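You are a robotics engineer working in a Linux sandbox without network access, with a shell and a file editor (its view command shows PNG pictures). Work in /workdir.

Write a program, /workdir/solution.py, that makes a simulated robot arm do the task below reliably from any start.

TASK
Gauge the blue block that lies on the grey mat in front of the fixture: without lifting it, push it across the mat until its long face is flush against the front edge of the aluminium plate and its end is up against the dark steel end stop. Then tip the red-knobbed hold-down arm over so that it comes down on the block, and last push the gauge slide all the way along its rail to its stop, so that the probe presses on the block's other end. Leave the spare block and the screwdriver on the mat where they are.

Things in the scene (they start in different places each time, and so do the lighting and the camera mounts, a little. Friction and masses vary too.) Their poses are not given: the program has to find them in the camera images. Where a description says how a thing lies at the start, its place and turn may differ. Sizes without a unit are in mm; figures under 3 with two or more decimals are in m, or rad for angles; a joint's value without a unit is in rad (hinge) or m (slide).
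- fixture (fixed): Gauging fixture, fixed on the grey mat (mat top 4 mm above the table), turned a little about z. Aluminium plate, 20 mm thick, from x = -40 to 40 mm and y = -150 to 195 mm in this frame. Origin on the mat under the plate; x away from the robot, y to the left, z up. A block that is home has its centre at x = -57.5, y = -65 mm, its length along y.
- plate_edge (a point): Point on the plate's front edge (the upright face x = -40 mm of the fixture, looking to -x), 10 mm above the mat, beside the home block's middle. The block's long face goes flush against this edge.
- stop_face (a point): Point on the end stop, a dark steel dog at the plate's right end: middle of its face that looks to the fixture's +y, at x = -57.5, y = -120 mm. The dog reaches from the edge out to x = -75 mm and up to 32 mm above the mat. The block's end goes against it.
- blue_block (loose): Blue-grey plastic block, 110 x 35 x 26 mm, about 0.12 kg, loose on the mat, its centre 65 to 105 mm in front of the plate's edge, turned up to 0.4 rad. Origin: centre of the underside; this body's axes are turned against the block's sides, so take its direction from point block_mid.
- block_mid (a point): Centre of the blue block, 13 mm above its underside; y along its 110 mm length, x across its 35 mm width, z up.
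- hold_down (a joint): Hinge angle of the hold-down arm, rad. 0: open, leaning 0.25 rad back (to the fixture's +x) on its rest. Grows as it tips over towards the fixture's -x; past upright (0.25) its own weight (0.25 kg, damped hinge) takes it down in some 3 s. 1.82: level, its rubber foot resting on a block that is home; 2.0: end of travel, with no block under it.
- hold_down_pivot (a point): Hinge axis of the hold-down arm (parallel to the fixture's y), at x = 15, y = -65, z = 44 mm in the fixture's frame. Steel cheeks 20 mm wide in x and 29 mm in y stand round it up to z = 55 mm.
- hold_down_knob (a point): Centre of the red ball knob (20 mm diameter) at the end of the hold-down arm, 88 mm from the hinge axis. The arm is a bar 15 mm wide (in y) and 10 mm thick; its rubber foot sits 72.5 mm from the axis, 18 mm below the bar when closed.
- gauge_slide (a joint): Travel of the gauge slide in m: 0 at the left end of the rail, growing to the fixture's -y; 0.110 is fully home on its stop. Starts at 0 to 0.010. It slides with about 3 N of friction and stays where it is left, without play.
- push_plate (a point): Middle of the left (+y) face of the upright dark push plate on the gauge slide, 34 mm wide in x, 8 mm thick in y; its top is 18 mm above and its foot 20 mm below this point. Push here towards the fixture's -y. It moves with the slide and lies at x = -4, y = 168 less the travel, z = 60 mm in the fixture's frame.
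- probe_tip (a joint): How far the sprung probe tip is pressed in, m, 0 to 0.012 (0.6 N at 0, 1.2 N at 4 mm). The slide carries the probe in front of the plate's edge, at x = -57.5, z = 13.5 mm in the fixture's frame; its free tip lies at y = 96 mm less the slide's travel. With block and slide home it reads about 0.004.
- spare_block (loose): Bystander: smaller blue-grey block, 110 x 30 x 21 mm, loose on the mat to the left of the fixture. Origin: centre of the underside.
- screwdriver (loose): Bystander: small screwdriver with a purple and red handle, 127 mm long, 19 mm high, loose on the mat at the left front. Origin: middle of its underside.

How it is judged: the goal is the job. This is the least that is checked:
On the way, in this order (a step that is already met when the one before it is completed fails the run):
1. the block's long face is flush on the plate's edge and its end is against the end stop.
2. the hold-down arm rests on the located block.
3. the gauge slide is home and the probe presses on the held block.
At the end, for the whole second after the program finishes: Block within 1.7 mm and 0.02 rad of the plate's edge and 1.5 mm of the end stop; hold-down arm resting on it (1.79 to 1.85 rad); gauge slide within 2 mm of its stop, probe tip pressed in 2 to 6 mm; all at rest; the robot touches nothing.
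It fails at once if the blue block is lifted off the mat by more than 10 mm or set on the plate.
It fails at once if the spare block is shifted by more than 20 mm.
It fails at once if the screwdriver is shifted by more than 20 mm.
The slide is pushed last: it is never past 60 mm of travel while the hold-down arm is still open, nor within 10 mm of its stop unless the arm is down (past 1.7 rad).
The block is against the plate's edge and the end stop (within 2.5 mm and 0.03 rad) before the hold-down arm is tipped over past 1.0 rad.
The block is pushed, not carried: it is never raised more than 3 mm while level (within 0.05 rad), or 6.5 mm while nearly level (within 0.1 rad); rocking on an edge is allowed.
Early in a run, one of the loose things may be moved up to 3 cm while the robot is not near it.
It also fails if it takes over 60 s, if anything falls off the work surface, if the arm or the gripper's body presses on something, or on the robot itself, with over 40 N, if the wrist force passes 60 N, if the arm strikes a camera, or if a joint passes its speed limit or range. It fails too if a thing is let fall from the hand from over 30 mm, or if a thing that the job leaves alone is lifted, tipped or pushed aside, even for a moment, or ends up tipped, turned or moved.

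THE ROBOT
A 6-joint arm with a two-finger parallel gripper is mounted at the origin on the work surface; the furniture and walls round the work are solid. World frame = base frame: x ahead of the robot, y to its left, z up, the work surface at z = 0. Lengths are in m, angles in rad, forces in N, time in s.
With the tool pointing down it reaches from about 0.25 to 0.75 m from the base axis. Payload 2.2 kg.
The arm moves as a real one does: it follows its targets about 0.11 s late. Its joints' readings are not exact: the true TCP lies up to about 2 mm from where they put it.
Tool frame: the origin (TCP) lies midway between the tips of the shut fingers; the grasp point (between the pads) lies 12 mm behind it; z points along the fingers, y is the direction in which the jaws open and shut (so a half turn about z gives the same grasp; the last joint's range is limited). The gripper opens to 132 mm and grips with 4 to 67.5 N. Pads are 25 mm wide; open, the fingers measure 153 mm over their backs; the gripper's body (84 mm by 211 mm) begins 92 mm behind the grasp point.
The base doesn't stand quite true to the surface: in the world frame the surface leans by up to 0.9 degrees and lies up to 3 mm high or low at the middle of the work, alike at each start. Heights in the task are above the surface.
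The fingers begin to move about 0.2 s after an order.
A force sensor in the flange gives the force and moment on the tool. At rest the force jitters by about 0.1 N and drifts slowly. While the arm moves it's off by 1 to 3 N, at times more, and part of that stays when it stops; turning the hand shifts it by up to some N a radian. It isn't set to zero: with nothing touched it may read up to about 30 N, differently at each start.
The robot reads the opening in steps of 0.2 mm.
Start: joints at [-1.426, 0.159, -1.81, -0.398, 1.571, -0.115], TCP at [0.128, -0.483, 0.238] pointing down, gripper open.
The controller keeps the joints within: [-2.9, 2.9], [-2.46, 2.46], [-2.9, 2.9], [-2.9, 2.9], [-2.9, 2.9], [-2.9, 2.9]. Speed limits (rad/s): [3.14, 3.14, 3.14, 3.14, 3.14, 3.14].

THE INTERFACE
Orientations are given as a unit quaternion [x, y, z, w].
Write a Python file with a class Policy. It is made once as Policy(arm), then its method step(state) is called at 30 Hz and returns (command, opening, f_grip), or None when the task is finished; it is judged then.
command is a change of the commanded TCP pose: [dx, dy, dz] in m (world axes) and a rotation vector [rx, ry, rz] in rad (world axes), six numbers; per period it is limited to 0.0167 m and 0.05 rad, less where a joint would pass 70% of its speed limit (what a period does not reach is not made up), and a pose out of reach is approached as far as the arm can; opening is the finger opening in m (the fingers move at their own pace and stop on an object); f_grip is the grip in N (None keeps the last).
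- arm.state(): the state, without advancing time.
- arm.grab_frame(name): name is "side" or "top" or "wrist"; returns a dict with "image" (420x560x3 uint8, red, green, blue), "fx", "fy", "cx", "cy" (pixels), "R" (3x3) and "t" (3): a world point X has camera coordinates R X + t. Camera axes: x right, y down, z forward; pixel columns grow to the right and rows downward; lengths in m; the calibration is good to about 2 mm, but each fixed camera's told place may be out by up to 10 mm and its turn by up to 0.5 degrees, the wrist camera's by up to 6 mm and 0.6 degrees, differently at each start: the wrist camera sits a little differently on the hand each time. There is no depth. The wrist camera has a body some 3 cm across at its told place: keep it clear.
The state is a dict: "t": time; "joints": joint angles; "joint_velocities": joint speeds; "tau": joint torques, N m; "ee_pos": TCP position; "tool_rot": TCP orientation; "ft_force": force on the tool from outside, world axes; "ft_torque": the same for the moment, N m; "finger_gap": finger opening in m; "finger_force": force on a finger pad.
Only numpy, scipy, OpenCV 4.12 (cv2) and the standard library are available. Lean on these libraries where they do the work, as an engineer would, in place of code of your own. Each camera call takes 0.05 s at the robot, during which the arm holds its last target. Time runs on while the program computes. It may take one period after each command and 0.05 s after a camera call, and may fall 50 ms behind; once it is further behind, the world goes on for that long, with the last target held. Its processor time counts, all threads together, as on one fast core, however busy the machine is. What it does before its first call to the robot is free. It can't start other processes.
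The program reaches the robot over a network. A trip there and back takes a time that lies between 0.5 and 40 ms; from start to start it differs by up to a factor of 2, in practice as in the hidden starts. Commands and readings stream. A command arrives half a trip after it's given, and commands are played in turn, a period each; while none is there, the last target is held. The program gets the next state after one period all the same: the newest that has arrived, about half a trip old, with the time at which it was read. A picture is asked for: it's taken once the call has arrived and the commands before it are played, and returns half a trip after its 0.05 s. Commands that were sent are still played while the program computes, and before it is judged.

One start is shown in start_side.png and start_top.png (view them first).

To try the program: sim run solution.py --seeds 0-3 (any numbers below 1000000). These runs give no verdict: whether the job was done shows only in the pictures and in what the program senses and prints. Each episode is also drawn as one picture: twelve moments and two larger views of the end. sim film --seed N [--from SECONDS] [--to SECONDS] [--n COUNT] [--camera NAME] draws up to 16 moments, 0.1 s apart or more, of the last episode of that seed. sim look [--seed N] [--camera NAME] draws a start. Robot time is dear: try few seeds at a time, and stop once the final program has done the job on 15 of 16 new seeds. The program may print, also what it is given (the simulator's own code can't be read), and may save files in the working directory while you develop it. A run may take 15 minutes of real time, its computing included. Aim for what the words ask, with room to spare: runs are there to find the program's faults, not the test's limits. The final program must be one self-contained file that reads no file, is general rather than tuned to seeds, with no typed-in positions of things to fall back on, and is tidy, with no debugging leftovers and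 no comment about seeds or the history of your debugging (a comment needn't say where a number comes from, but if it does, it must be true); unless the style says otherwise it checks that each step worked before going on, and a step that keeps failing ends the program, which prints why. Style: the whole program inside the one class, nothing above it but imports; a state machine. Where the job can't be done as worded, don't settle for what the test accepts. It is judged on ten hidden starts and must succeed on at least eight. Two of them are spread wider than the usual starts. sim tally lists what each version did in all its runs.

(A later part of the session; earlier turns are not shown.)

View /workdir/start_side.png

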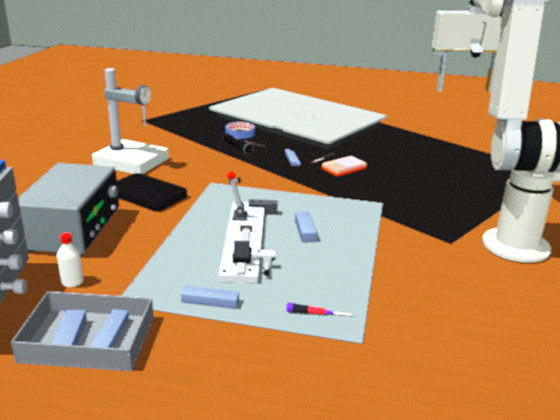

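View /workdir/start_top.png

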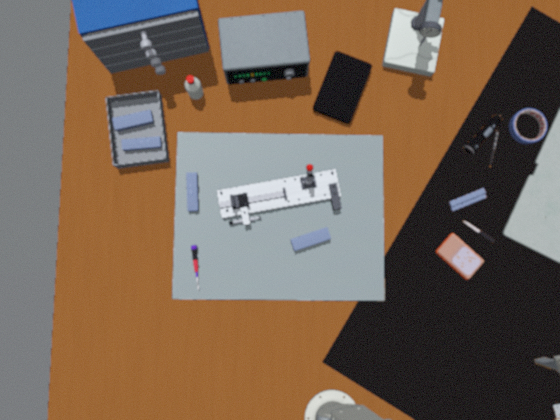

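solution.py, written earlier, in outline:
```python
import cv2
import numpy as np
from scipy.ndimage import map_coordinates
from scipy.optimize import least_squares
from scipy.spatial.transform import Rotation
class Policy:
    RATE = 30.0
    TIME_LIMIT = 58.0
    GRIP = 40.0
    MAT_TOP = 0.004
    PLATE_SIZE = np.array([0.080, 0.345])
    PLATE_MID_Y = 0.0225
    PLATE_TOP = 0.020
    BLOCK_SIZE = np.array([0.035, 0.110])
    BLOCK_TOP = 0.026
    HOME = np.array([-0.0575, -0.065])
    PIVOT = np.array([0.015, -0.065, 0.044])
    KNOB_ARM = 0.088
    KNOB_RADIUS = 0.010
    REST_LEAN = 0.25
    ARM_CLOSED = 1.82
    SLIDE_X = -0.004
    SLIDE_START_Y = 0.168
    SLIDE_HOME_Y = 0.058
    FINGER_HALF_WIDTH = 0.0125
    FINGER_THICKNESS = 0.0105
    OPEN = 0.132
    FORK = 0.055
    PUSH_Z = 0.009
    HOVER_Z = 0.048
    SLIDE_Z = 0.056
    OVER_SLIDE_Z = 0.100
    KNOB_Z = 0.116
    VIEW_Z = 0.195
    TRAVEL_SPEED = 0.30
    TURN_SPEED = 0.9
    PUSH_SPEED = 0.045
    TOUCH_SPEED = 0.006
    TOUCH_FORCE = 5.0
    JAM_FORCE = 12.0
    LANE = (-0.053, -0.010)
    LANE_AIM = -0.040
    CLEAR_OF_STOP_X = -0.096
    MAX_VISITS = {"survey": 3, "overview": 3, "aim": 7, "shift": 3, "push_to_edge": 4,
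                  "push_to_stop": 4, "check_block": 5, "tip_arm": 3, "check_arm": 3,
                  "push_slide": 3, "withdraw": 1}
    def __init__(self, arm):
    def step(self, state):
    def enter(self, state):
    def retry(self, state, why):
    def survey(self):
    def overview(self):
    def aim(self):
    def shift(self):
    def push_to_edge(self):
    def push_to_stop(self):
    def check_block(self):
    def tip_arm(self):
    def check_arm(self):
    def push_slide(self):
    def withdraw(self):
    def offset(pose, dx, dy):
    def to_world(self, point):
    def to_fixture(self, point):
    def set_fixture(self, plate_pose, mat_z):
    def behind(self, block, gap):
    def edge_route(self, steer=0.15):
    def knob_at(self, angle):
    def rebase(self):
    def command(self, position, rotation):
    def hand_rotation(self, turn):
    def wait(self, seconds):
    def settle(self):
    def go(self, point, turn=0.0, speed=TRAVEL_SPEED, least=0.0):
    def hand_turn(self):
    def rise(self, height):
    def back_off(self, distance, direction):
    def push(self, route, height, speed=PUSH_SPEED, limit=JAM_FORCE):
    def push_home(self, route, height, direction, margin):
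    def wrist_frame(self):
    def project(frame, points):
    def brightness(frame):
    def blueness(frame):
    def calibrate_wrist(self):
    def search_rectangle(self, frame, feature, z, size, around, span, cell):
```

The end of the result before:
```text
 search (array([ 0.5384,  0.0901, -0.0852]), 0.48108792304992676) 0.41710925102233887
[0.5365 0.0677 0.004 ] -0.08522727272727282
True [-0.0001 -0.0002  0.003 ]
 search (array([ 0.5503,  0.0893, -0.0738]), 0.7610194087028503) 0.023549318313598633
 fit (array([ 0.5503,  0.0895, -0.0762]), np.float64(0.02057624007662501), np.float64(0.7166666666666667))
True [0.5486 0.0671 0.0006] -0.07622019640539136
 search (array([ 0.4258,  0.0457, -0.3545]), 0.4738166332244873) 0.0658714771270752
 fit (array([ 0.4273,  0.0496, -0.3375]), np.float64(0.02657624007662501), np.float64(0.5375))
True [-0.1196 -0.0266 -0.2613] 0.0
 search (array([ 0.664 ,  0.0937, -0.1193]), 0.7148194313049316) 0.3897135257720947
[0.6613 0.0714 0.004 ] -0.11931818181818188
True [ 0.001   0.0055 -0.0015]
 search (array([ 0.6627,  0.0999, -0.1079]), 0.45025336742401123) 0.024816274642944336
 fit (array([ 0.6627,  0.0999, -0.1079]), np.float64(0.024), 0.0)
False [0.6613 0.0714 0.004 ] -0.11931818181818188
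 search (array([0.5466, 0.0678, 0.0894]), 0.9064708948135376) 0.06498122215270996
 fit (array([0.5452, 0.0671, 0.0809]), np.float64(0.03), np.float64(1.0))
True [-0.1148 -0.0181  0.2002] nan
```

```bash
cd /workdir; cat > devtail.py <<'E'

Base=Policy
import pickle
class Policy(Base):
    def __init__(s,arm):
        np.set_printoptions(precision=4,suppress=True)
        s.frames=[]; s.log=[]
        class A:
            def state(_): return arm.state()
            def grab_frame(_,n):
                f=arm.grab_frame(n); s.frames.append((s.state,n,f,s.now,s.origin,s.yaw,s.camera_shift)); return f
        super().__init__(A()); s.tag='%d'%abs(s.now['ft_force'][0]*1000); print('tag',s.tag)
    def enter(s,n):
        print('%.1f'%s.now['t'],n,'F',s.origin,None if s.yaw is None else round(s.yaw,4),'B',s.block)
        super().enter(n)
    def fit_rectangle(s,*a):
        r=super().fit_rectangle(*a); print('     fit',r[0],'%.4f %.2f'%r[1:]); return r
    def calibrate_wrist(s):
        r=super().calibrate_wrist(); print('     cal',r,s.camera_shift); return r
    def push_home(s,route,*a):
        k=len(s.log)
        r=yield from super().push_home(route,*a)
        F=np.array([l[1]['ft_force'] for l in s.log[k:]])
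        print('     touch',r,'expected',np.array(route[-1]),'peak %.1f'%np.linalg.norm(F-F[0],axis=1).max()); return r
    def step(s,st):
        s.log.append((s.state,st,s.position,s.origin,s.yaw))
        r=super().step(st)
        if r is None: pickle.dump((s.frames,s.log),open(f'd/r_{s.tag}.pkl','wb'))
        return r
E
cat solution.py devtail.py > dev.py; sim run dev.py --seeds 0-1
```

```text
seed 0: ran (44.24 s, 0.54 s of it while the program computed)
  peaks (forces smoothed over 0.04 s; joint_speed as a share of its limit): {'wrist_N': 16.26, 'joint_speed': 0.37}
  printed:
    0.0 survey F None None B None
    tag 8721
    0.0 overview F [0.6613 0.0714 0.004 ] -0.1193 B None
         cal True [ 0.001   0.0055 -0.0015]
         fit [ 0.6616  0.0975 -0.1077] 0.0207 0.68
         fit [0.5447 0.066  0.0821] 0.0267 1.00
    3.2 aim F [0.6592 0.0752 0.0007] -0.1077 B [-0.1128 -0.0214  0.1897]
         fit [0.5446 0.0653 0.0823] 0.0267 0.97
    4.7 push_to_edge F [0.6592 0.0752 0.0007] -0.1077 B [-0.1128 -0.0221  0.1899]
         touch [-0.089  -0.0236  0.0082] expected [-0.0875 -0.0218  0.    ] peak 12.4
         fit [ 0.5998  0.0616 -0.1037] 0.0267 1.00
    8.9 push_to_stop F [0.6592 0.0752 0.0007] -0.1077 B [-0.0576 -0.0199  0.004 ]
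         touch [-0.0582 -0.0023  0.0093] expected [-0.0586  0.0005  0.    ] peak 6.7
    13.9 check_block F [0.6592 0.0752 0.0007] -0.1077 B [-0.0576 -0.0199  0.004 ]
         fit [ 0.6616  0.0978 -0.1071] 0.0207 0.66
         fit [ 0.5946  0.0191 -0.1065] 0.0267 1.00
    Block: 0.7 mm off the edge, 2.1 mm off the stop, turned 0.001 rad
    15.1 s: the block is not against the end stop
    15.1 push_to_stop F [0.6592 0.0752 0.0007] -0.1077 B [-0.0582 -0.0629  0.0006]
         touch [-0.0595 -0.0022  0.0086] expected [-0.0592  0.0005  0.    ] peak 6.3
    19.4 check_block F [0.6592 0.0752 0.0007] -0.1077 B [-0.0582 -0.0629  0.0006]
         fit [ 0.6615  0.0978 -0.1097] 0.0207 0.59
         fit [ 0.5936  0.0195 -0.1088] 0.0267 1.00
    Block: 1.4 mm off the edge, 2.2 mm off the stop, turned 0.001 rad
    20.6 s: the block is not flush on the edge
    20.6 push_to_edge F [0.6592 0.0752 0.0007] -0.1077 B [-0.0589 -0.0628  0.0009]
         touch [-0.0892 -0.0624  0.0092] expected [-0.0875 -0.0628  0.    ] peak 11.7
         fit [ 0.5949  0.0181 -0.104 ] 0.0267 1.00
    24.1 push_to_stop F [0.6592 0.0752 0.0007] -0.1077 B [-0.0577 -0.0637  0.0037]
         touch [-0.0582 -0.0022  0.0084] expected [-0.0587  0.0005  0.    ] peak 6.4
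    28.0 check_block F [0.6592 0.0752 0.0007] -0.1077 B [-0.0577 -0.0637  0.0037]
         fit [ 0.6617  0.0978 -0.1086] 0.0207 0.59
         fit [ 0.5947  0.0158 -0.0991] 0.0267 1.00
    Block: 0.2 mm off the edge, -1.3 mm off the stop, turned 0.009 rad
    29.2 tip_arm F [0.6592 0.0752 0.0007] -0.1077 B [-0.0577 -0.0663  0.0095]
    32.5 check_arm F [0.6592 0.0752 0.0007] -0.1077 B [-0.0577 -0.0663  0.0095]
    Hold-down arm: 1.78 rad
    35.9 push_slide F [0.6592 0.0752 0.0007] -0.1077 B [-0.0577 -0.0663  0.0095]
         touch [-0.0038  0.0655  0.0563] expected [-0.004   0.0658  0.    ] peak 11.4
    Slide: stopped -0.3 mm from the expected place
    41.9 withdraw F [0.6592 0.0752 0.0007] -0.1077 B [-0.0577 -0.0663  0.0095]
    Done: block home, hold-down on it, slide on its stop.
    42.9 done F [0.6592 0.0752 0.0007] -0.1077 B [-0.0577 -0.0663  0.0095]
seed 1: ran (34.73 s, 0.54 s of it while the program computed)
  peaks (forces smoothed over 0.04 s; joint_speed as a share of its limit): {'wrist_N': 12.28, 'joint_speed': 0.37}
  printed:
    0.0 survey F None None B None
    tag 2530
    0.0 overview F [0.6177 0.0643 0.004 ] 0.2727 B None
         cal True [-0.0043  0.0045 -0.0006]
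         fit [0.6222 0.076  0.287 ] 0.0207 0.61
         fit [ 0.5099 -0.016   0.214 ] 0.0267 1.00
    3.0 aim F [0.6285 0.0544 0.0007] 0.287 B [-0.1337 -0.0339 -0.073 ]
         fit [ 0.51   -0.0157  0.2135] 0.0267 1.00
    4.5 push_to_edge F [0.6285 0.0544 0.0007] 0.287 B [-0.1336 -0.0337 -0.0735]
         touch [-0.0899 -0.04    0.0082] expected [-0.0875 -0.0388  0.    ] peak 13.7
         fit [0.5827 0.0025 0.2866] 0.0267 1.00
    9.2 push_to_stop F [0.6285 0.0544 0.0007] 0.287 B [-0.0587 -0.0368 -0.0005]
         touch [-0.0591 -0.0007  0.0093] expected [-0.0597  0.0005  0.    ] peak 8.6
    13.4 check_block F [0.6285 0.0544 0.0007] 0.287 B [-0.0587 -0.0368 -0.0005]
         fit [0.6221 0.0761 0.2861] 0.0209 0.57
         fit [ 0.5912 -0.0247  0.2858] 0.0269 0.98
    Block: 0.6 mm off the edge, -0.5 mm off the stop, turned -0.000 rad
    14.6 tip_arm F [0.6285 0.0544 0.0007] 0.287 B [-0.0581 -0.0655 -0.0003]
    17.8 check_arm F [0.6285 0.0544 0.0007] 0.287 B [-0.0581 -0.0655 -0.0003]
    Hold-down arm: 1.76 rad
    21.3 push_slide F [0.6285 0.0544 0.0007] 0.287 B [-0.0581 -0.0655 -0.0003]
         touch [-0.0032  0.0701  0.0572] expected [-0.004   0.0673  0.    ] peak 6.8
    26.8 s: the slide did not come up against its stop
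    26.8 push_slide F [0.6285 0.0544 0.0007] 0.287 B [-0.0581 -0.0655 -0.0003]
         touch [-0.0043  0.0692  0.0562] expected [-0.004   0.0673  0.    ] peak 6.0
    Slide: stopped 2.0 mm from the expected place
    32.4 withdraw F [0.6285 0.0544 0.0007] 0.287 B [-0.0581 -0.0655 -0.0003]
    Done: block home, hold-down on it, slide on its stop.
    33.4 done F [0.6285 0.0544 0.0007] 0.287 B [-0.0581 -0.0655 -0.0003]
seed 0 drawn, picture: /workdir/pics/film_8_0.png
seed 1 drawn, picture: /workdir/pics/film_8_1.png
2 run
```

```bash
cd /workdir; cat > plot.py <<'E'
import pickle,sys,numpy as np,cv2
from scipy.spatial.transform import Rotation as R
fr,log=pickle.load(open(f'd/r_{sys.argv[1]}.pkl','rb'))
t0,t1=float(sys.argv[2]),float(sys.argv[3]); k=int(sys.argv[4]) if len(sys.argv)>4 else 2
np.set_printoptions(precision=1,suppress=True)
L=[l for l in log if t0<=l[1]['t']<=t1]; f0=L[0][1]['ft_force']
for n,st,p,o,y in L[::k]:
    r=R.from_euler('z',-y)
    print('%.2f'%st['t'],r.apply(p-o)*1e3,r.apply(st['ee_pos']-o)*1e3,r.apply(st['ft_force']-f0),'%.1f %.1f'%(st['finger_gap']*1e3,st['finger_force']))
E
cat > fr.py <<'E'
import pickle,sys,numpy as np,cv2
fr,log=pickle.load(open(f'd/r_{sys.argv[1]}.pkl','rb'))
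ims=[]
for s,n,f,st,*_ in fr[1:]:
    im=f['image'][...,::-1].copy(); cv2.putText(im,'%s %.1f'%(s,st['t']),(5,410),0,.6,(0,255,255),1); ims.append(im)
ims=[ims[int(i)] for i in sys.argv[2:]] or ims
while len(ims)%3: ims.append(ims[0]*0)
cv2.imwrite('m.png',np.vstack([np.hstack(ims[i:i+3]) for i in range(0,len(ims),3)]))
E
python plot.py 8721 6.2 8 2; echo; python plot.py 8721 10.4 13.7 2; echo; python plot.py 2530 23 26.5 3; python fr.py 8721
```

View /workdir/m.png

```text
6.21 [-118.7  -21.8    9. ] [-124.3  -26.1    8.1] [0. 0. 0.] 55.1 0.1
6.28 [-115.8  -21.8    9. ] [-121.3  -25.3    8.2] [-0.2  0.4  0. ] 55.1 0.1
6.34 [-112.9  -21.8    9. ] [-118.4  -24.7    8.2] [ 0.2  0.5 -0. ] 55.1 0.1
6.41 [-110.   -21.8    9. ] [-115.5  -24.2    8.2] [ 0.2  0.5 -0. ] 55.1 0.1
6.47 [-107.1  -21.8    9. ] [-112.6  -23.9    8.3] [-0.3  0.9  0.5] 55.1 0.1
6.54 [-104.2  -21.8    9. ] [-109.7  -23.5    8.3] [-0.3  0.1  0.1] 55.1 0.1
6.61 [-101.2  -21.8    9. ] [-106.8  -23.2    8.3] [-0.   0.6 -0.3] 55.1 0.1
6.67 [-98.3 -21.8   9. ] [-104.   -22.9    8.3] [0.1 0.6 0.3] 55.1 0.1
6.74 [-95.4 -21.8   9. ] [-101.1  -22.5    8.3] [-0.1  0.6  0.1] 55.1 0.1
6.81 [-92.5 -21.8   9. ] [-98.3 -22.2   8.3] [ 0.1 -0.  -0.2] 55.1 0.1
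6.88 [-92.5 -21.8   9. ] [-95.5 -21.8   8.3] [0.4 0.4 0.2] 55.1 0.1
6.94 [-92.5 -21.8   9. ] [-93.7 -21.6   8.4] [0.5 0.7 0.3] 55.1 0.1
7.01 [-92.1 -21.8   9. ] [-93.4 -21.6   8.4] [0.2 0.3 0.5] 55.1 0.0
7.08 [-91.7 -21.8   9. ] [-93.5 -21.6   8.2] [0.1 0.5 0.2] 55.1 0.0
7.14 [-91.3 -21.8   9. ] [-93.3 -21.6   8.2] [-0.1  0.5  0.7] 55.1 0.1
7.21 [-90.9 -21.8   9. ] [-92.9 -21.6   8.3] [-0.3  0.8  0.2] 55.1 0.1
7.28 [-90.5 -21.8   9. ] [-92.3 -22.1   8.3] [ 0.3  0.9 -0.3] 55.1 0.1
7.34 [-90.1 -21.8   9. ] [-91.7 -22.5   8.3] [0.5 0.4 0. ] 55.1 0.1
7.41 [-89.7 -21.8   9. ] [-91.2 -22.9   8.3] [-0.1  0.6  0.3] 55.1 0.1
7.47 [-89.3 -21.8   9. ] [-90.8 -23.2   8.3] [ 0.4  0.7 -0.2] 55.1 0.1
7.54 [-89.  -21.8   9. ] [-90.4 -23.3   8.3] [0.5 1.5 0.2] 55.1 0.1
7.61 [-88.6 -21.8   9. ] [-89.9 -23.4   8.3] [0.4 0.9 0. ] 55.1 0.1
7.67 [-88.2 -21.8   9. ] [-89.5 -23.5   8.3] [0.3 0.8 0.1] 55.1 0.1
7.74 [-87.8 -21.8   9. ] [-89.1 -23.5   8.3] [0.4 1.  0.1] 55.1 0.1
7.81 [-87.4 -21.8   9. ] [-89.  -23.6   8.2] [-4.2 -0.1  4.8] 55.1 2.5
7.88 [-87.6 -21.8   9. ] [-89.  -23.5   8.2] [-7.5 -0.4  7.5] 55.1 4.2
7.94 [-90.2 -21.8   9. ] [-89.  -23.5   8.2] [-8.  -0.5  9.1] 55.1 4.4

10.40 [-60.3  45.2   9. ] [-60.6  52.5   8.1] [0. 0. 0.] 0.4 0.0
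10.47 [-60.2  42.3   9. ] [-61.8  51.5   7.1] [ 0.5  1.  -0.2] 0.4 0.0
10.53 [-60.   39.3   9. ] [-62.3  48.8   6.1] [ 0.1  0.2 -0.2] 0.4 0.0
10.60 [-59.9  36.4   9. ] [-62.2  45.2   5.5] [ 0.7 -0.6 -0.2] 0.4 0.9
10.67 [-59.8  33.5   9. ] [-61.7  41.5   6. ] [ 0.5 -0.   0.1] 0.4 0.1
10.73 [-59.7  30.5   9. ] [-60.8  37.7   7. ] [-0.  -0.1 -0.8] 0.4 0.1
10.80 [-59.5  27.6   9. ] [-60.1  34.1   7.8] [-0.7 -0.3 -0.5] 0.4 0.1
10.87 [-59.4  24.6   9. ] [-59.6  30.7   8.4] [-0.6  0.1 -0.5] 0.4 0.1
10.93 [-59.3  21.7   9. ] [-59.3  27.4   8.7] [ 0.1 -0.1 -1.2] 0.4 0.1
11.00 [-59.2  18.7   9. ] [-59.   24.3   8.9] [ 0.3  0.4 -1.3] 0.4 0.1
11.07 [-59.   15.8   9. ] [-58.8  21.2   9. ] [-0.   0.6 -1. ] 0.4 0.1
11.13 [-58.9  12.9   9. ] [-58.7  18.2   9.1] [-0.4 -0.3 -0.7] 0.4 0.1
11.20 [-58.8   9.9   9. ] [-58.5  15.3   9.1] [-0.7  0.8 -1. ] 0.4 0.1
11.27 [-58.7   7.    9. ] [-58.4  12.3   9.2] [-0.8  0.4 -0.4] 0.4 0.1
11.33 [-58.6   5.5   9. ] [-58.2   9.4   9.2] [-0.9  0.2 -0.8] 0.4 0.1
11.40 [-58.6   5.5   9. ] [-58.1   6.9   9.2] [-0.4 -0.3 -0.3] 0.4 0.1
11.47 [-58.6   5.3   9. ] [-58.1   5.9   9.2] [-0.5  0.2 -1. ] 0.4 0.1
11.53 [-58.6   4.9   9. ] [-58.    5.8   9.2] [-0.5  0.3 -0.3] 0.4 0.1
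11.60 [-58.6   4.5   9. ] [-58.    5.6   9.2] [-0.4  0.5 -0.7] 0.4 0.1
11.67 [-58.6   4.1   9. ] [-58.    5.4   9.2] [-0.3  0.1 -0.6] 0.4 0.1
11.73 [-58.6   3.7   9. ] [-58.1   5.1   9.2] [ 0.4  0.4 -0.7] 0.4 0.1
11.80 [-58.6   3.3   9. ] [-58.1   4.7   9.2] [ 0.3  0.6 -0.5] 0.4 0.1
11.87 [-58.6   2.9   9. ] [-58.1   4.3   9.2] [-0.3  0.1 -0.6] 0.4 0.1
11.93 [-58.6   2.5   9. ] [-58.1   3.9   9.2] [ 0.6  0.4 -0.7] 0.4 0.1
12.00 [-58.6   2.2   9. ] [-58.1   3.4   9.2] [ 0.3  0.4 -0.7] 0.4 0.1
12.07 [-58.6   1.8   9. ] [-58.1   3.    9.2] [ 0.6  0.1 -0.8] 0.4 0.1
12.13 [-58.6   1.4   9. ] [-58.1   2.6   9.2] [ 0.1  0.3 -1. ] 0.4 0.1
12.20 [-58.6   1.    9. ] [-58.1   2.2   9.2] [ 0.4  0.4 -0.5] 0.4 0.1
12.27 [-58.6   0.6   9. ] [-58.1   1.8   9.2] [-0.2  0.1 -0.7] 0.4 0.1
12.33 [-58.6   0.2   9. ] [-58.1   1.4   9.2] [ 0.2  0.9 -0.2] 0.4 0.1
12.40 [-58.6  -0.2   9. ] [-58.1   1.    9.2] [-0.4  0.7 -0.5] 0.4 0.1
12.47 [-58.6  -0.6   9. ] [-58.1   0.6   9.2] [-0.2  0.9 -0.5] 0.4 0.1
12.53 [-58.6  -1.    9. ] [-58.1   0.2   9.2] [ 0.1  1.  -0.4] 0.4 0.1
12.60 [-58.6  -1.4   9. ] [-58.1  -0.1   9.2] [ 0.6  0.7 -0.4] 0.4 0.1
12.67 [-58.6  -1.8   9. ] [-58.1  -0.5   9.2] [-0.3  0.3 -0.6] 0.4 0.1
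12.73 [-58.6  -2.2   9. ] [-58.1  -0.9   9.2] [-0.2  0.6 -0.6] 0.4 0.1
12.80 [-58.6  -2.6   9. ] [-58.1  -1.3   9.2] [ 0.1  1.  -0.4] 0.4 0.1
12.87 [-58.6  -3.    9. ] [-58.1  -1.7   9.2] [ 0.1  0.5 -0.4] 0.4 0.1
12.93 [-58.6  -3.4   9. ] [-58.1  -2.1   9.2] [-0.1  0.6 -0.5] 0.4 0.1
13.00 [-58.6  -3.8   9. ] [-58.1  -2.3   9.2] [ 0.5  2.5 -1. ] 0.4 1.2
13.07 [-58.6  -4.2   9. ] [-58.1  -2.3   9.3] [ 0.8  3.6 -0.8] 0.4 1.6
13.13 [-58.6  -4.5   9. ] [-58.1  -2.3   9.3] [ 0.4  5.  -0.5] 0.4 2.3
13.20 [-58.6  -4.3   9. ] [-58.2  -2.3   9.4] [ 0.7  6.6 -0.6] 0.4 3.2
13.27 [-58.6  -1.7   9. ] [-58.2  -2.3   9.4] [ 0.6  6.2 -0.9] 0.4 3.0
13.33 [-58.6   0.9   9. ] [-58.2  -2.3   9.4] [ 0.4  6.2 -1.1] 0.4 3.0
13.40 [-58.6   1.3   9. ] [-58.2  -2.3   9.4] [ 0.5  6.1 -0.9] 0.4 3.0
13.47 [-58.6   1.3   9. ] [-58.2  -2.3   9.4] [ 0.6  6.5 -1.1] 0.4 3.0
13.53 [-58.6   1.3  10.9] [-58.2  -2.3   9.4] [ 0.8  6.4 -1. ] 0.4 3.0
13.60 [-58.6   1.3  16.3] [-58.1  -2.3   9.6] [ 0.3  6.  -2.1] 0.4 2.9
13.67 [-58.6   1.3  24.2] [-58.6  -2.3  11.9] [ 1.8  6.9 -2.6] 0.4 3.4

23.02 [ -4.  176.3  56. ] [ -4.2 185.5  56. ] [0. 0. 0.] 0.4 0.0
23.12 [ -4.  171.8  56. ] [ -4.6 181.   55.3] [-0.4 -0.7 -0.8] 0.4 0.0
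23.22 [ -4.  167.3  56. ] [ -4.7 175.6  54.8] [-0.   3.   1.4] 0.4 2.5
23.32 [ -4.  162.8  56. ] [ -4.7 170.9  54.5] [-1.7  2.4  2.6] 0.4 1.7
23.42 [ -4.  158.3  56. ] [ -4.6 165.8  54.3] [-0.7  2.7  2.7] 0.4 1.7
23.52 [ -4.  153.8  56. ] [ -4.7 160.7  54.2] [ 2.4  2.2 -1.7] 0.4 1.6
23.62 [ -4.  149.3  56. ] [ -4.9 155.8  54.3] [ 1.7  2.2 -2.3] 0.4 1.6
23.72 [ -4.  144.8  56. ] [ -5.1 151.1  54.6] [ 0.2  2.1 -3.3] 0.4 1.6
23.82 [ -4.  140.3  56. ] [ -5.2 146.6  54.9] [-0.3  1.8 -2.8] 0.4 1.6
23.92 [ -4.  135.8  56. ] [ -5.2 142.   55.1] [-1.3  2.1 -3.1] 0.4 1.6
24.02 [ -4.  131.3  56. ] [ -5.1 137.5  55.4] [-1.6  3.1 -3.2] 0.4 1.6
24.12 [ -4.  126.8  56. ] [ -4.8 133.   55.7] [-2.1  2.4 -2.5] 0.4 1.6
24.22 [ -4.  122.3  56. ] [ -4.6 128.5  55.9] [-2.3  3.1 -2. ] 0.4 1.6
24.32 [ -4.  117.8  56. ] [ -4.6 124.   55.9] [-2.4  1.6 -2.2] 0.4 1.6
24.42 [ -4.  113.3  56. ] [ -4.6 119.5  56. ] [-2.   2.6 -2.6] 0.4 1.6
24.52 [ -4.  108.8  56. ] [ -4.6 114.9  56. ] [-0.3  2.7 -3.6] 0.4 1.6
24.62 [ -4.  104.3  56. ] [ -4.6 110.4  56. ] [-0.3  2.6 -3.4] 0.4 1.6
24.72 [-4.  99.8 56. ] [ -4.7 105.9  56.1] [ 0.9  3.1 -3. ] 0.4 1.6
24.82 [-4.  95.3 56. ] [ -4.8 101.5  56.1] [ 1.7  2.6 -2.6] 0.4 1.6
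24.92 [-4.  90.8 56. ] [-5.  97.  56.2] [ 2.4  2.8 -1.8] 0.4 1.6
25.02 [-4.  86.3 56. ] [-5.1 92.5 56.2] [ 0.3  2.  -3.1] 0.4 1.6
25.12 [-4.  81.8 56. ] [-4.9 87.8 56.6] [-1.6  2.2 -2.2] 0.4 1.6
25.22 [-4.  77.3 56. ] [-4.1 83.1 57.5] [-1.8  2.9 -2.2] 0.4 1.6
25.32 [-4.  72.8 56. ] [-3.7 78.6 58.1] [-1.   2.4 -2.5] 0.4 1.6
25.42 [-4.  71.3 56. ] [-3.5 74.1 58.6] [-1.8  2.4 -2.5] 0.4 1.6
25.52 [-4.  71.1 56. ] [-3.3 71.6 58.6] [-2.8  2.   0.7] 0.4 1.5
25.62 [-4.  70.5 56. ] [-3.1 71.2 58.3] [-1.4  2.4  1.8] 0.4 1.5
25.72 [-4.  69.9 56. ] [-3.  71.  57.9] [-0.3  2.5  2.1] 0.4 1.5
25.82 [-4.  69.3 56. ] [-3.  70.7 57.6] [0.2 2.9 2.8] 0.4 1.9
25.92 [-4.  68.7 56. ] [-3.1 70.2 57.3] [1.1 3.  2.6] 0.4 1.9
26.02 [-4. 70. 56.] [-3.5 69.7 56.9] [1.8 2.8 2.1] 0.4 1.9
26.12 [-4.  74.1 56. ] [-3.7 69.7 56.7] [1.9 1.8 1.5] 0.4 1.5
26.22 [-4.  74.5 56. ] [-3.7 69.7 56.7] [1.2 0.1 0.5] 0.4 0.6
26.32 [-4.  74.5 57.9] [-3.9 70.1 56.5] [ 0.3 -1.4 -0.4] 0.4 0.0
26.42 [-4.  74.5 67. ] [-5.  71.5 55.7] [-0.1 -1.6 -0.5] 0.4 0.0
```

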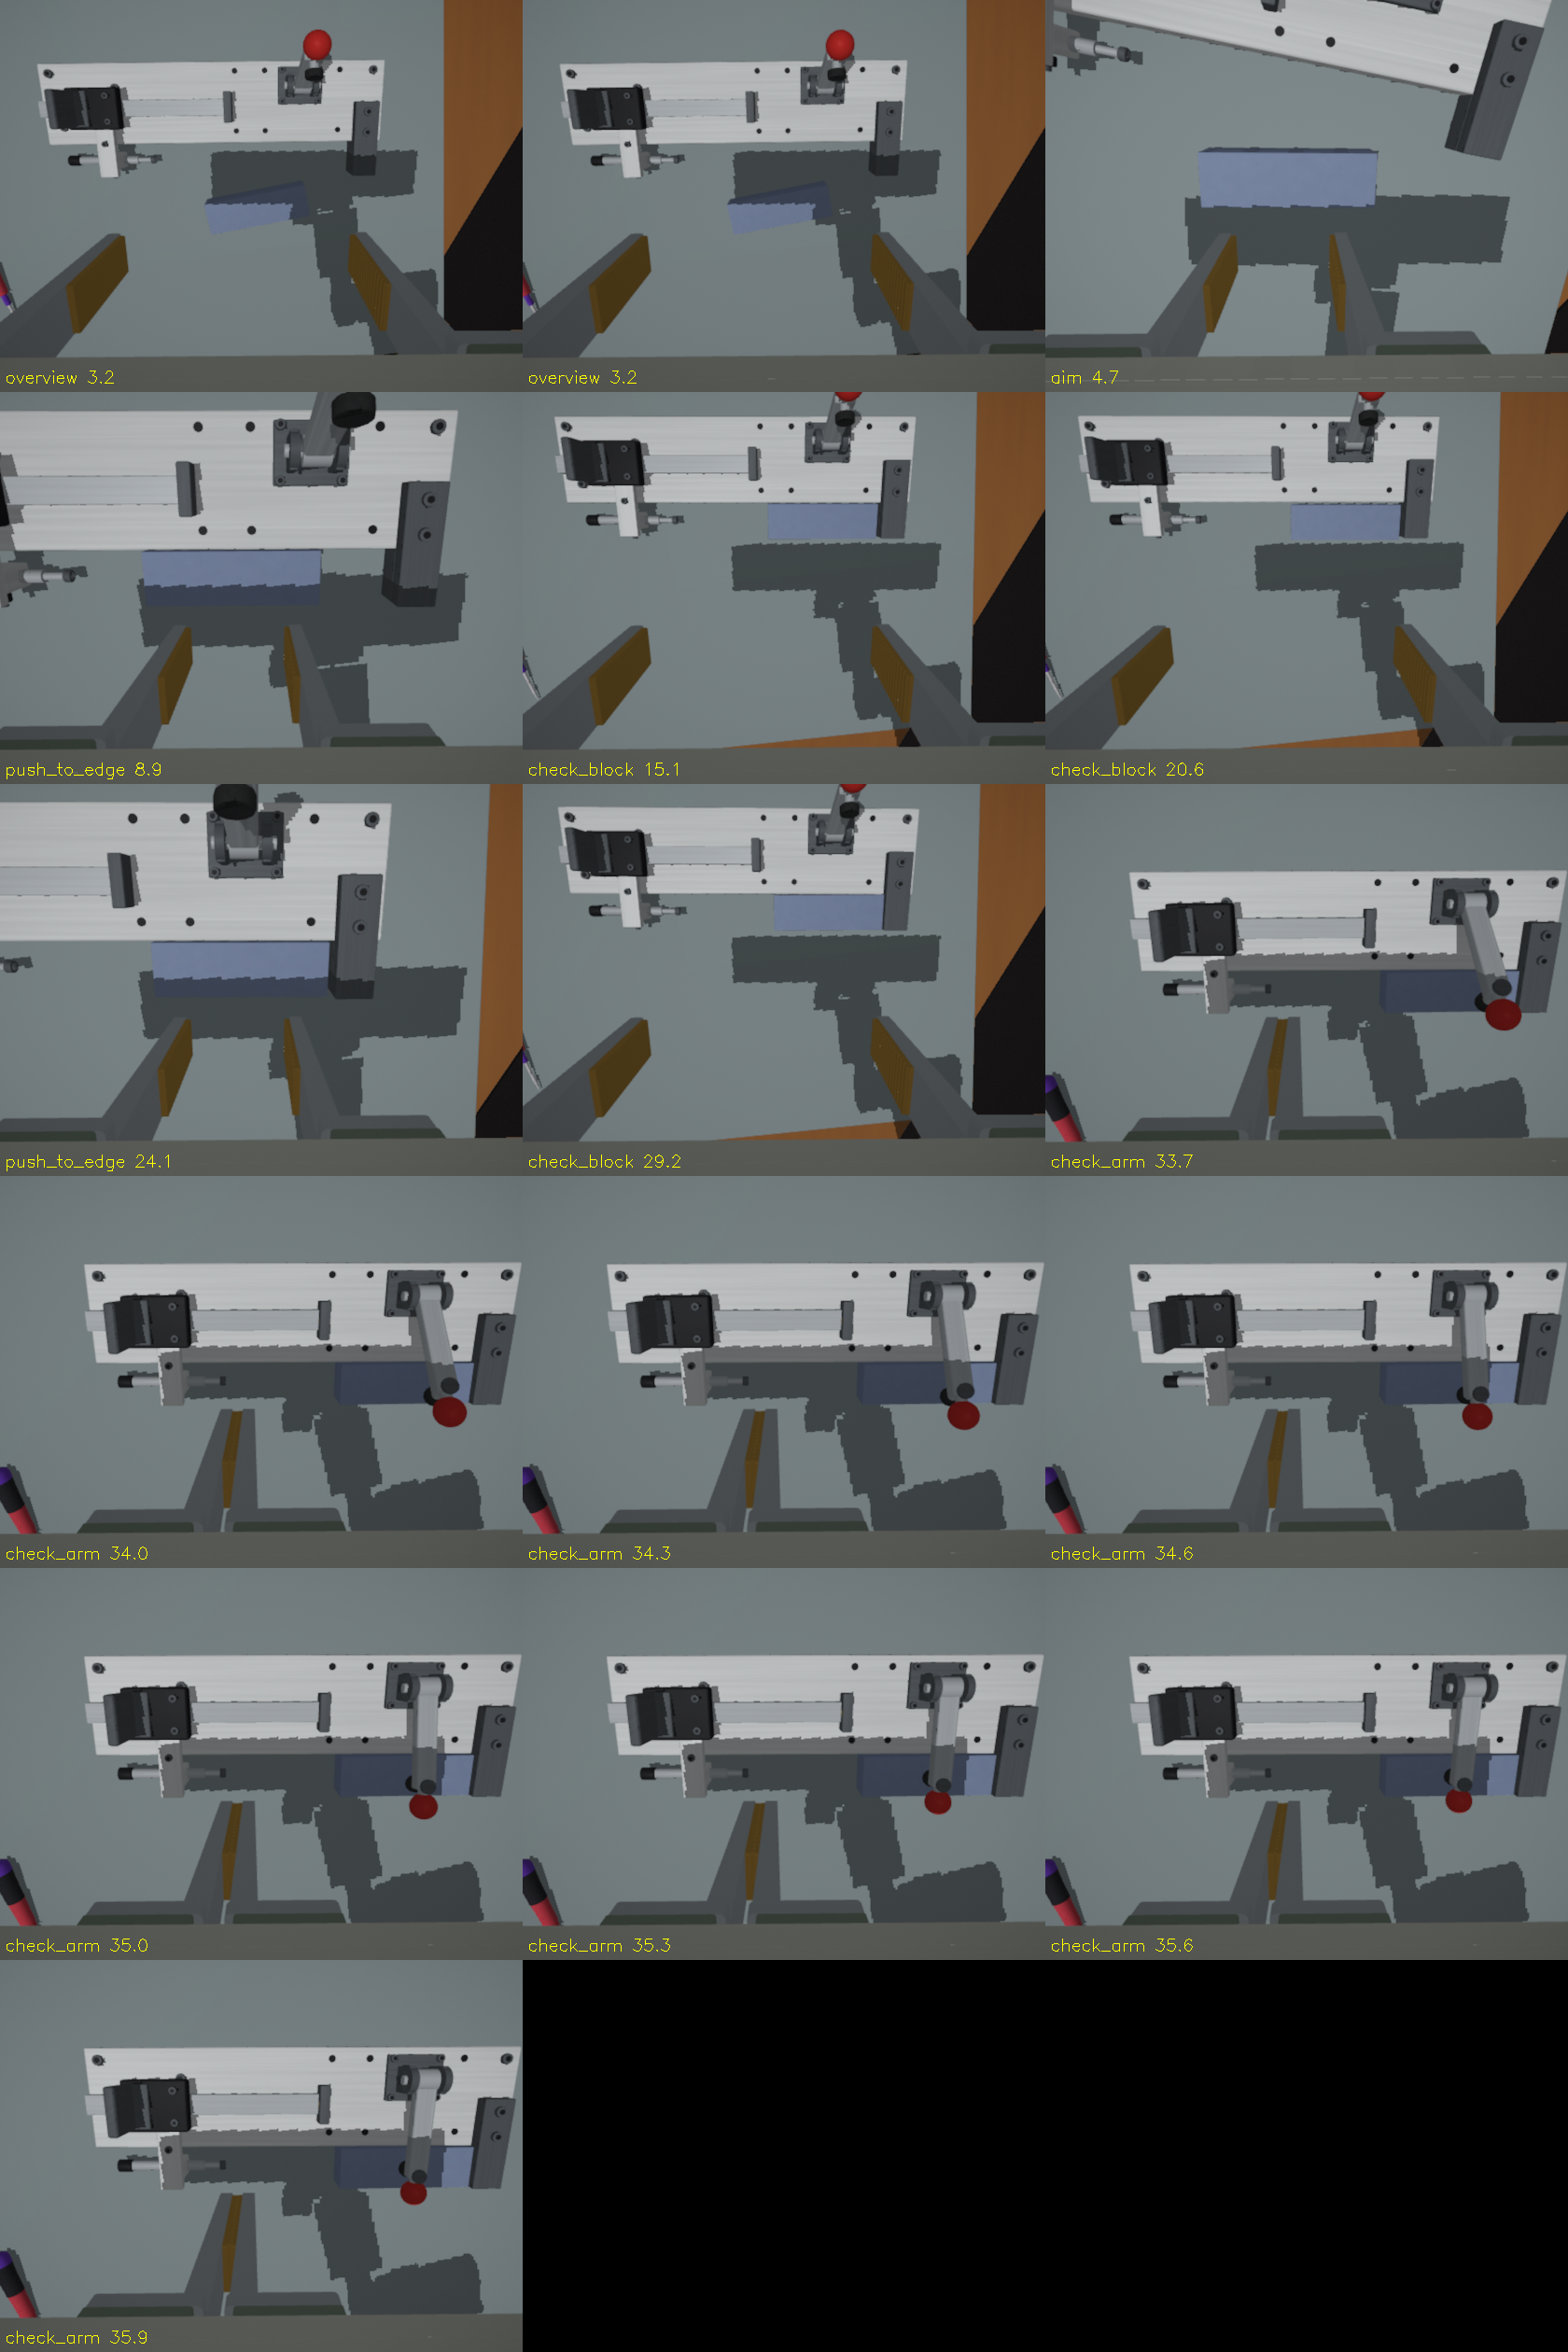

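```bash
cd /workdir; python -c "
import pickle,cv2,numpy as np
fr,log=pickle.load(open('d/r_8721.pkl','rb'))
o=[cv2.resize(f['image'][100:170,230:430,::-1],None,fx=7,fy=7,interpolation=cv2.INTER_NEAREST) for s,n,f,*_ in fr if s=='check_block']
cv2.imwrite('m.png',np.vstack(o))
from solution import Policy
np.set_printoptions(precision=2,suppress=True,linewidth=200)
for s,n,f,*_ in fr:
  if s=='check_block':
    b=Policy.blueness(f); print(b[140,255:272]); print(b[140,372:392]); print(f['image'][140,372:392].T)
"; python plot.py 8721 7.8 9 2;  python plot.py 8721 40 42 2
```

View /workdir/m.png

```text
[0.1  0.1  0.14 0.1  0.1  0.1  0.1  0.43 0.93 1.19 1.19 1.19 1.19 1.24 1.24 1.24 1.24]
[1.24 1.24 1.29 1.29 1.24 1.24 1.24 1.2  0.37 0.48 0.24 0.38 0.33 0.25 0.22 0.22 0.22 0.3  0.3  0.23]
[[107 106 107 106 106 106 106  83  42  44  43  40  48  67  75  75  76  75  74  74]
 [119 119 118 119 119 119 119  93  44  46  46  43  51  71  81  81  81  79  78  79]
 [145 145 145 146 145 145 145 113  47  50  48  46  54  74  84  84  84  83  82  82]]
[0.14 0.05 0.1  0.1  0.1  0.1  0.1  0.2  0.88 1.23 1.19 1.19 1.19 1.24 1.24 1.24 1.19]
[1.29 1.24 1.29 1.29 1.29 1.34 1.29 1.27 0.72 0.37 0.39 0.39 0.25 0.28 0.38 0.29 0.3  0.3  0.22 0.3 ]
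[[106 107 107 106 106 106 106  87  50  42  39  40  41  58  73  77  76  76  75  74]
 [118 119 118 118 118 118 118  97  53  44  42  42  44  61  77  82  80  80  80  78]
 [145 145 145 145 145 146 145 119  60  47  45  45  46  64  82  86  84  84  83  82]]
[0.1  0.14 0.1  0.1  0.1  0.1  0.1  0.1  0.1  0.1  0.1  0.1  0.1  0.1  0.66 1.25 1.19]
[1.2  1.24 1.29 1.24 1.25 1.24 1.2  1.29 1.29 1.29 1.19 1.24 1.19 1.26 0.71 0.22 0.25 0.22 0.3  0.3 ]
[[106 107 106 107 106 107 106 107 107 106 107 106 107  87  49  49  67  75  76  76]
 [119 119 119 119 118 119 119 118 118 118 120 119 120  98  54  52  71  81  80  80]
 [144 145 146 145 144 145 144 145 145 145 145 145 145 120  61  54  74  84  84  84]]
7.81 [-87.4 -21.8   9. ] [-89.  -23.6   8.2] [0. 0. 0.] 55.1 2.5
7.88 [-87.6 -21.8   9. ] [-89.  -23.5   8.2] [-3.3 -0.2  2.8] 55.1 4.2
7.94 [-90.2 -21.8   9. ] [-89.  -23.5   8.2] [-3.9 -0.4  4.3] 55.1 4.4
8.01 [-92.8 -21.8   9. ] [-89.  -23.5   8.2] [-1.5 -0.2  2.4] 55.1 3.3
8.07 [-93.2 -21.8   9. ] [-90.1 -23.7   7.5] [ 5.6  1.9 -4.1] 55.1 0.0
8.14 [-93.2 -21.8   9. ] [-92.5 -24.    6. ] [ 4.4  0.8 -4.3] 55.1 0.0
8.21 [-93.2 -21.8  10.9] [-94.2 -24.2   5.1] [ 4.3  0.8 -4.6] 55.1 0.0
8.28 [-93.2 -21.8  16.3] [-94.3 -24.2   6.2] [ 4.9  0.7 -5.7] 55.1 0.0
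8.34 [-93.2 -21.8  24.2] [-93.1 -24.1  10.8] [ 5.   0.2 -4. ] 55.1 0.0
8.41 [-93.2 -21.8  32.8] [-93.9 -24.1  17. ] [ 4.7  0.4 -5.2] 55.1 0.0
8.47 [-93.2 -21.8  40.7] [-95.1 -24.3  24.7] [ 4.7  0.3 -4.5] 55.1 0.0
8.54 [-93.2 -21.8  46.1] [-96.2 -24.4  32.5] [ 4.7  0.9 -5. ] 55.1 0.0
8.61 [-93.2 -21.8  48. ] [-96.  -24.4  39.7] [ 4.6 -0.3 -5.1] 55.1 0.0
8.68 [-93.2 -21.8  48. ] [-94.9 -24.3  45. ] [ 4.9  0.3 -4.4] 55.1 0.0
8.74 [-93.2 -21.8  48. ] [-94.2 -24.2  47.1] [ 5.1  0.6 -4.1] 55.1 0.0
8.81 [-93.2 -21.8  48. ] [-94.4 -24.2  47.1] [ 4.9  0.6 -5. ] 55.1 0.0
8.88 [-93.2 -21.8  48. ] [-94.5 -24.2  47. ] [ 4.8  0.5 -5.3] 55.1 0.0
9.00 [-94.2 -23.7  47.1] [-94.1 -24.2  47.3] [ 4.7  0.5 -4.8] 55.1 0.0
40.00 [-4.  71.3 56. ] [-3.7 75.4 56.3] [0. 0. 0.] 0.4 1.6
40.07 [-4.  69.8 56. ] [-3.7 72.5 56.3] [-0.8 -0.5 -0.4] 0.4 1.6
40.13 [-4.  69.8 56. ] [-3.7 69.9 56.3] [-0.5 -1.   0.1] 0.4 1.5
40.20 [-4.  69.6 56. ] [-3.7 69.  56.3] [-0.2  0.   0.3] 0.4 1.8
40.27 [-4.  69.2 56. ] [-3.7 68.9 56.3] [-0.6 -0.2  0.3] 0.4 1.8
40.33 [-4.  68.8 56. ] [-3.7 68.9 56.3] [ 0.4 -0.1 -0.3] 0.4 1.9
40.40 [-4.  68.4 56. ] [-3.8 68.9 56.3] [ 1.2  0.5 -0.6] 0.4 1.9
40.47 [-4. 68. 56.] [-3.8 68.4 56.3] [0.5 0.7 0.1] 0.4 1.9
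40.53 [-4.  67.6 56. ] [-3.8 67.9 56.3] [0.5 0.3 0.2] 0.4 2.0
40.60 [-4.  67.2 56. ] [-3.8 67.4 56.3] [0.2 1.  0.1] 0.4 2.0
40.67 [-4.  66.9 56. ] [-3.8 67.  56.3] [0.3 0.7 0.1] 0.4 2.0
40.73 [-4.  66.5 56. ] [-3.8 66.6 56.3] [0.1 0.4 0.5] 0.4 2.0
40.80 [-4.  66.1 56. ] [-3.8 66.2 56.3] [0.2 0.6 0.2] 0.4 2.1
40.87 [-4.  65.7 56. ] [-3.8 65.8 56.3] [-0.1  1.4  0.1] 0.4 2.1
40.93 [-4.  65.3 56. ] [-3.8 65.5 56.3] [ 0.5  2.7 -0.3] 0.4 3.0
41.00 [-4.  64.9 56. ] [-3.8 65.5 56.3] [ 1.2  3.2 -1.2] 0.4 3.3
41.07 [-4.  64.5 56. ] [-3.8 65.5 56.3] [ 2.4  3.2 -1.6] 0.4 3.3
41.13 [-4.  64.1 56. ] [-3.8 65.5 56.3] [ 2.5  5.7 -2.1] 0.4 4.6
41.20 [-4.  65.6 56. ] [-3.8 65.5 56.3] [ 3.3  6.4 -2.9] 0.4 4.8
41.27 [-4.  68.6 56. ] [-3.8 65.5 56.4] [ 3.2  6.4 -2.9] 0.4 4.8
41.33 [-4.  70.1 56. ] [-3.8 65.5 56.4] [ 3.1  6.3 -2.7] 0.4 4.8
41.40 [-4.  70.1 56. ] [-3.8 65.5 56.4] [ 4.4  6.  -3.3] 0.4 4.8
41.47 [-4.  70.1 56.5] [-3.8 65.5 56.4] [ 5.1  6.5 -3.6] 0.4 4.8
41.53 [-4.  70.1 60.2] [-3.8 65.5 56.4] [ 5.   6.3 -3.8] 0.4 4.9
41.60 [-4.  70.1 67. ] [-3.9 65.5 56.6] [ 8.8  7.8 -8.9] 0.4 5.5
41.67 [-4.  70.1 75.7] [-5.1 65.4 58.9] [  6.5   7.8 -10.7] 0.4 5.8
41.73 [-4.  70.1 84.8] [-6.3 65.3 64.4] [  3.8   7.3 -10.6] 0.4 5.6
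41.80 [-4.  70.1 92.7] [-6.5 65.1 72.5] [ 2.   4.9 -8. ] 0.4 4.6
41.87 [-4.  70.1 98.1] [-5.3 64.4 82.3] [ 1.5 -3.5  1. ] 0.4 0.0
41.93 [ -4.   70.1 100. ] [-3.2 64.3 92.2] [ 2.9 -3.5  2. ] 0.4 0.0
42.00 [ -4.   70.1 102.1] [-2.  64.6 98.6] [ 3.1 -3.2  1.5] 0.4 0.0
```

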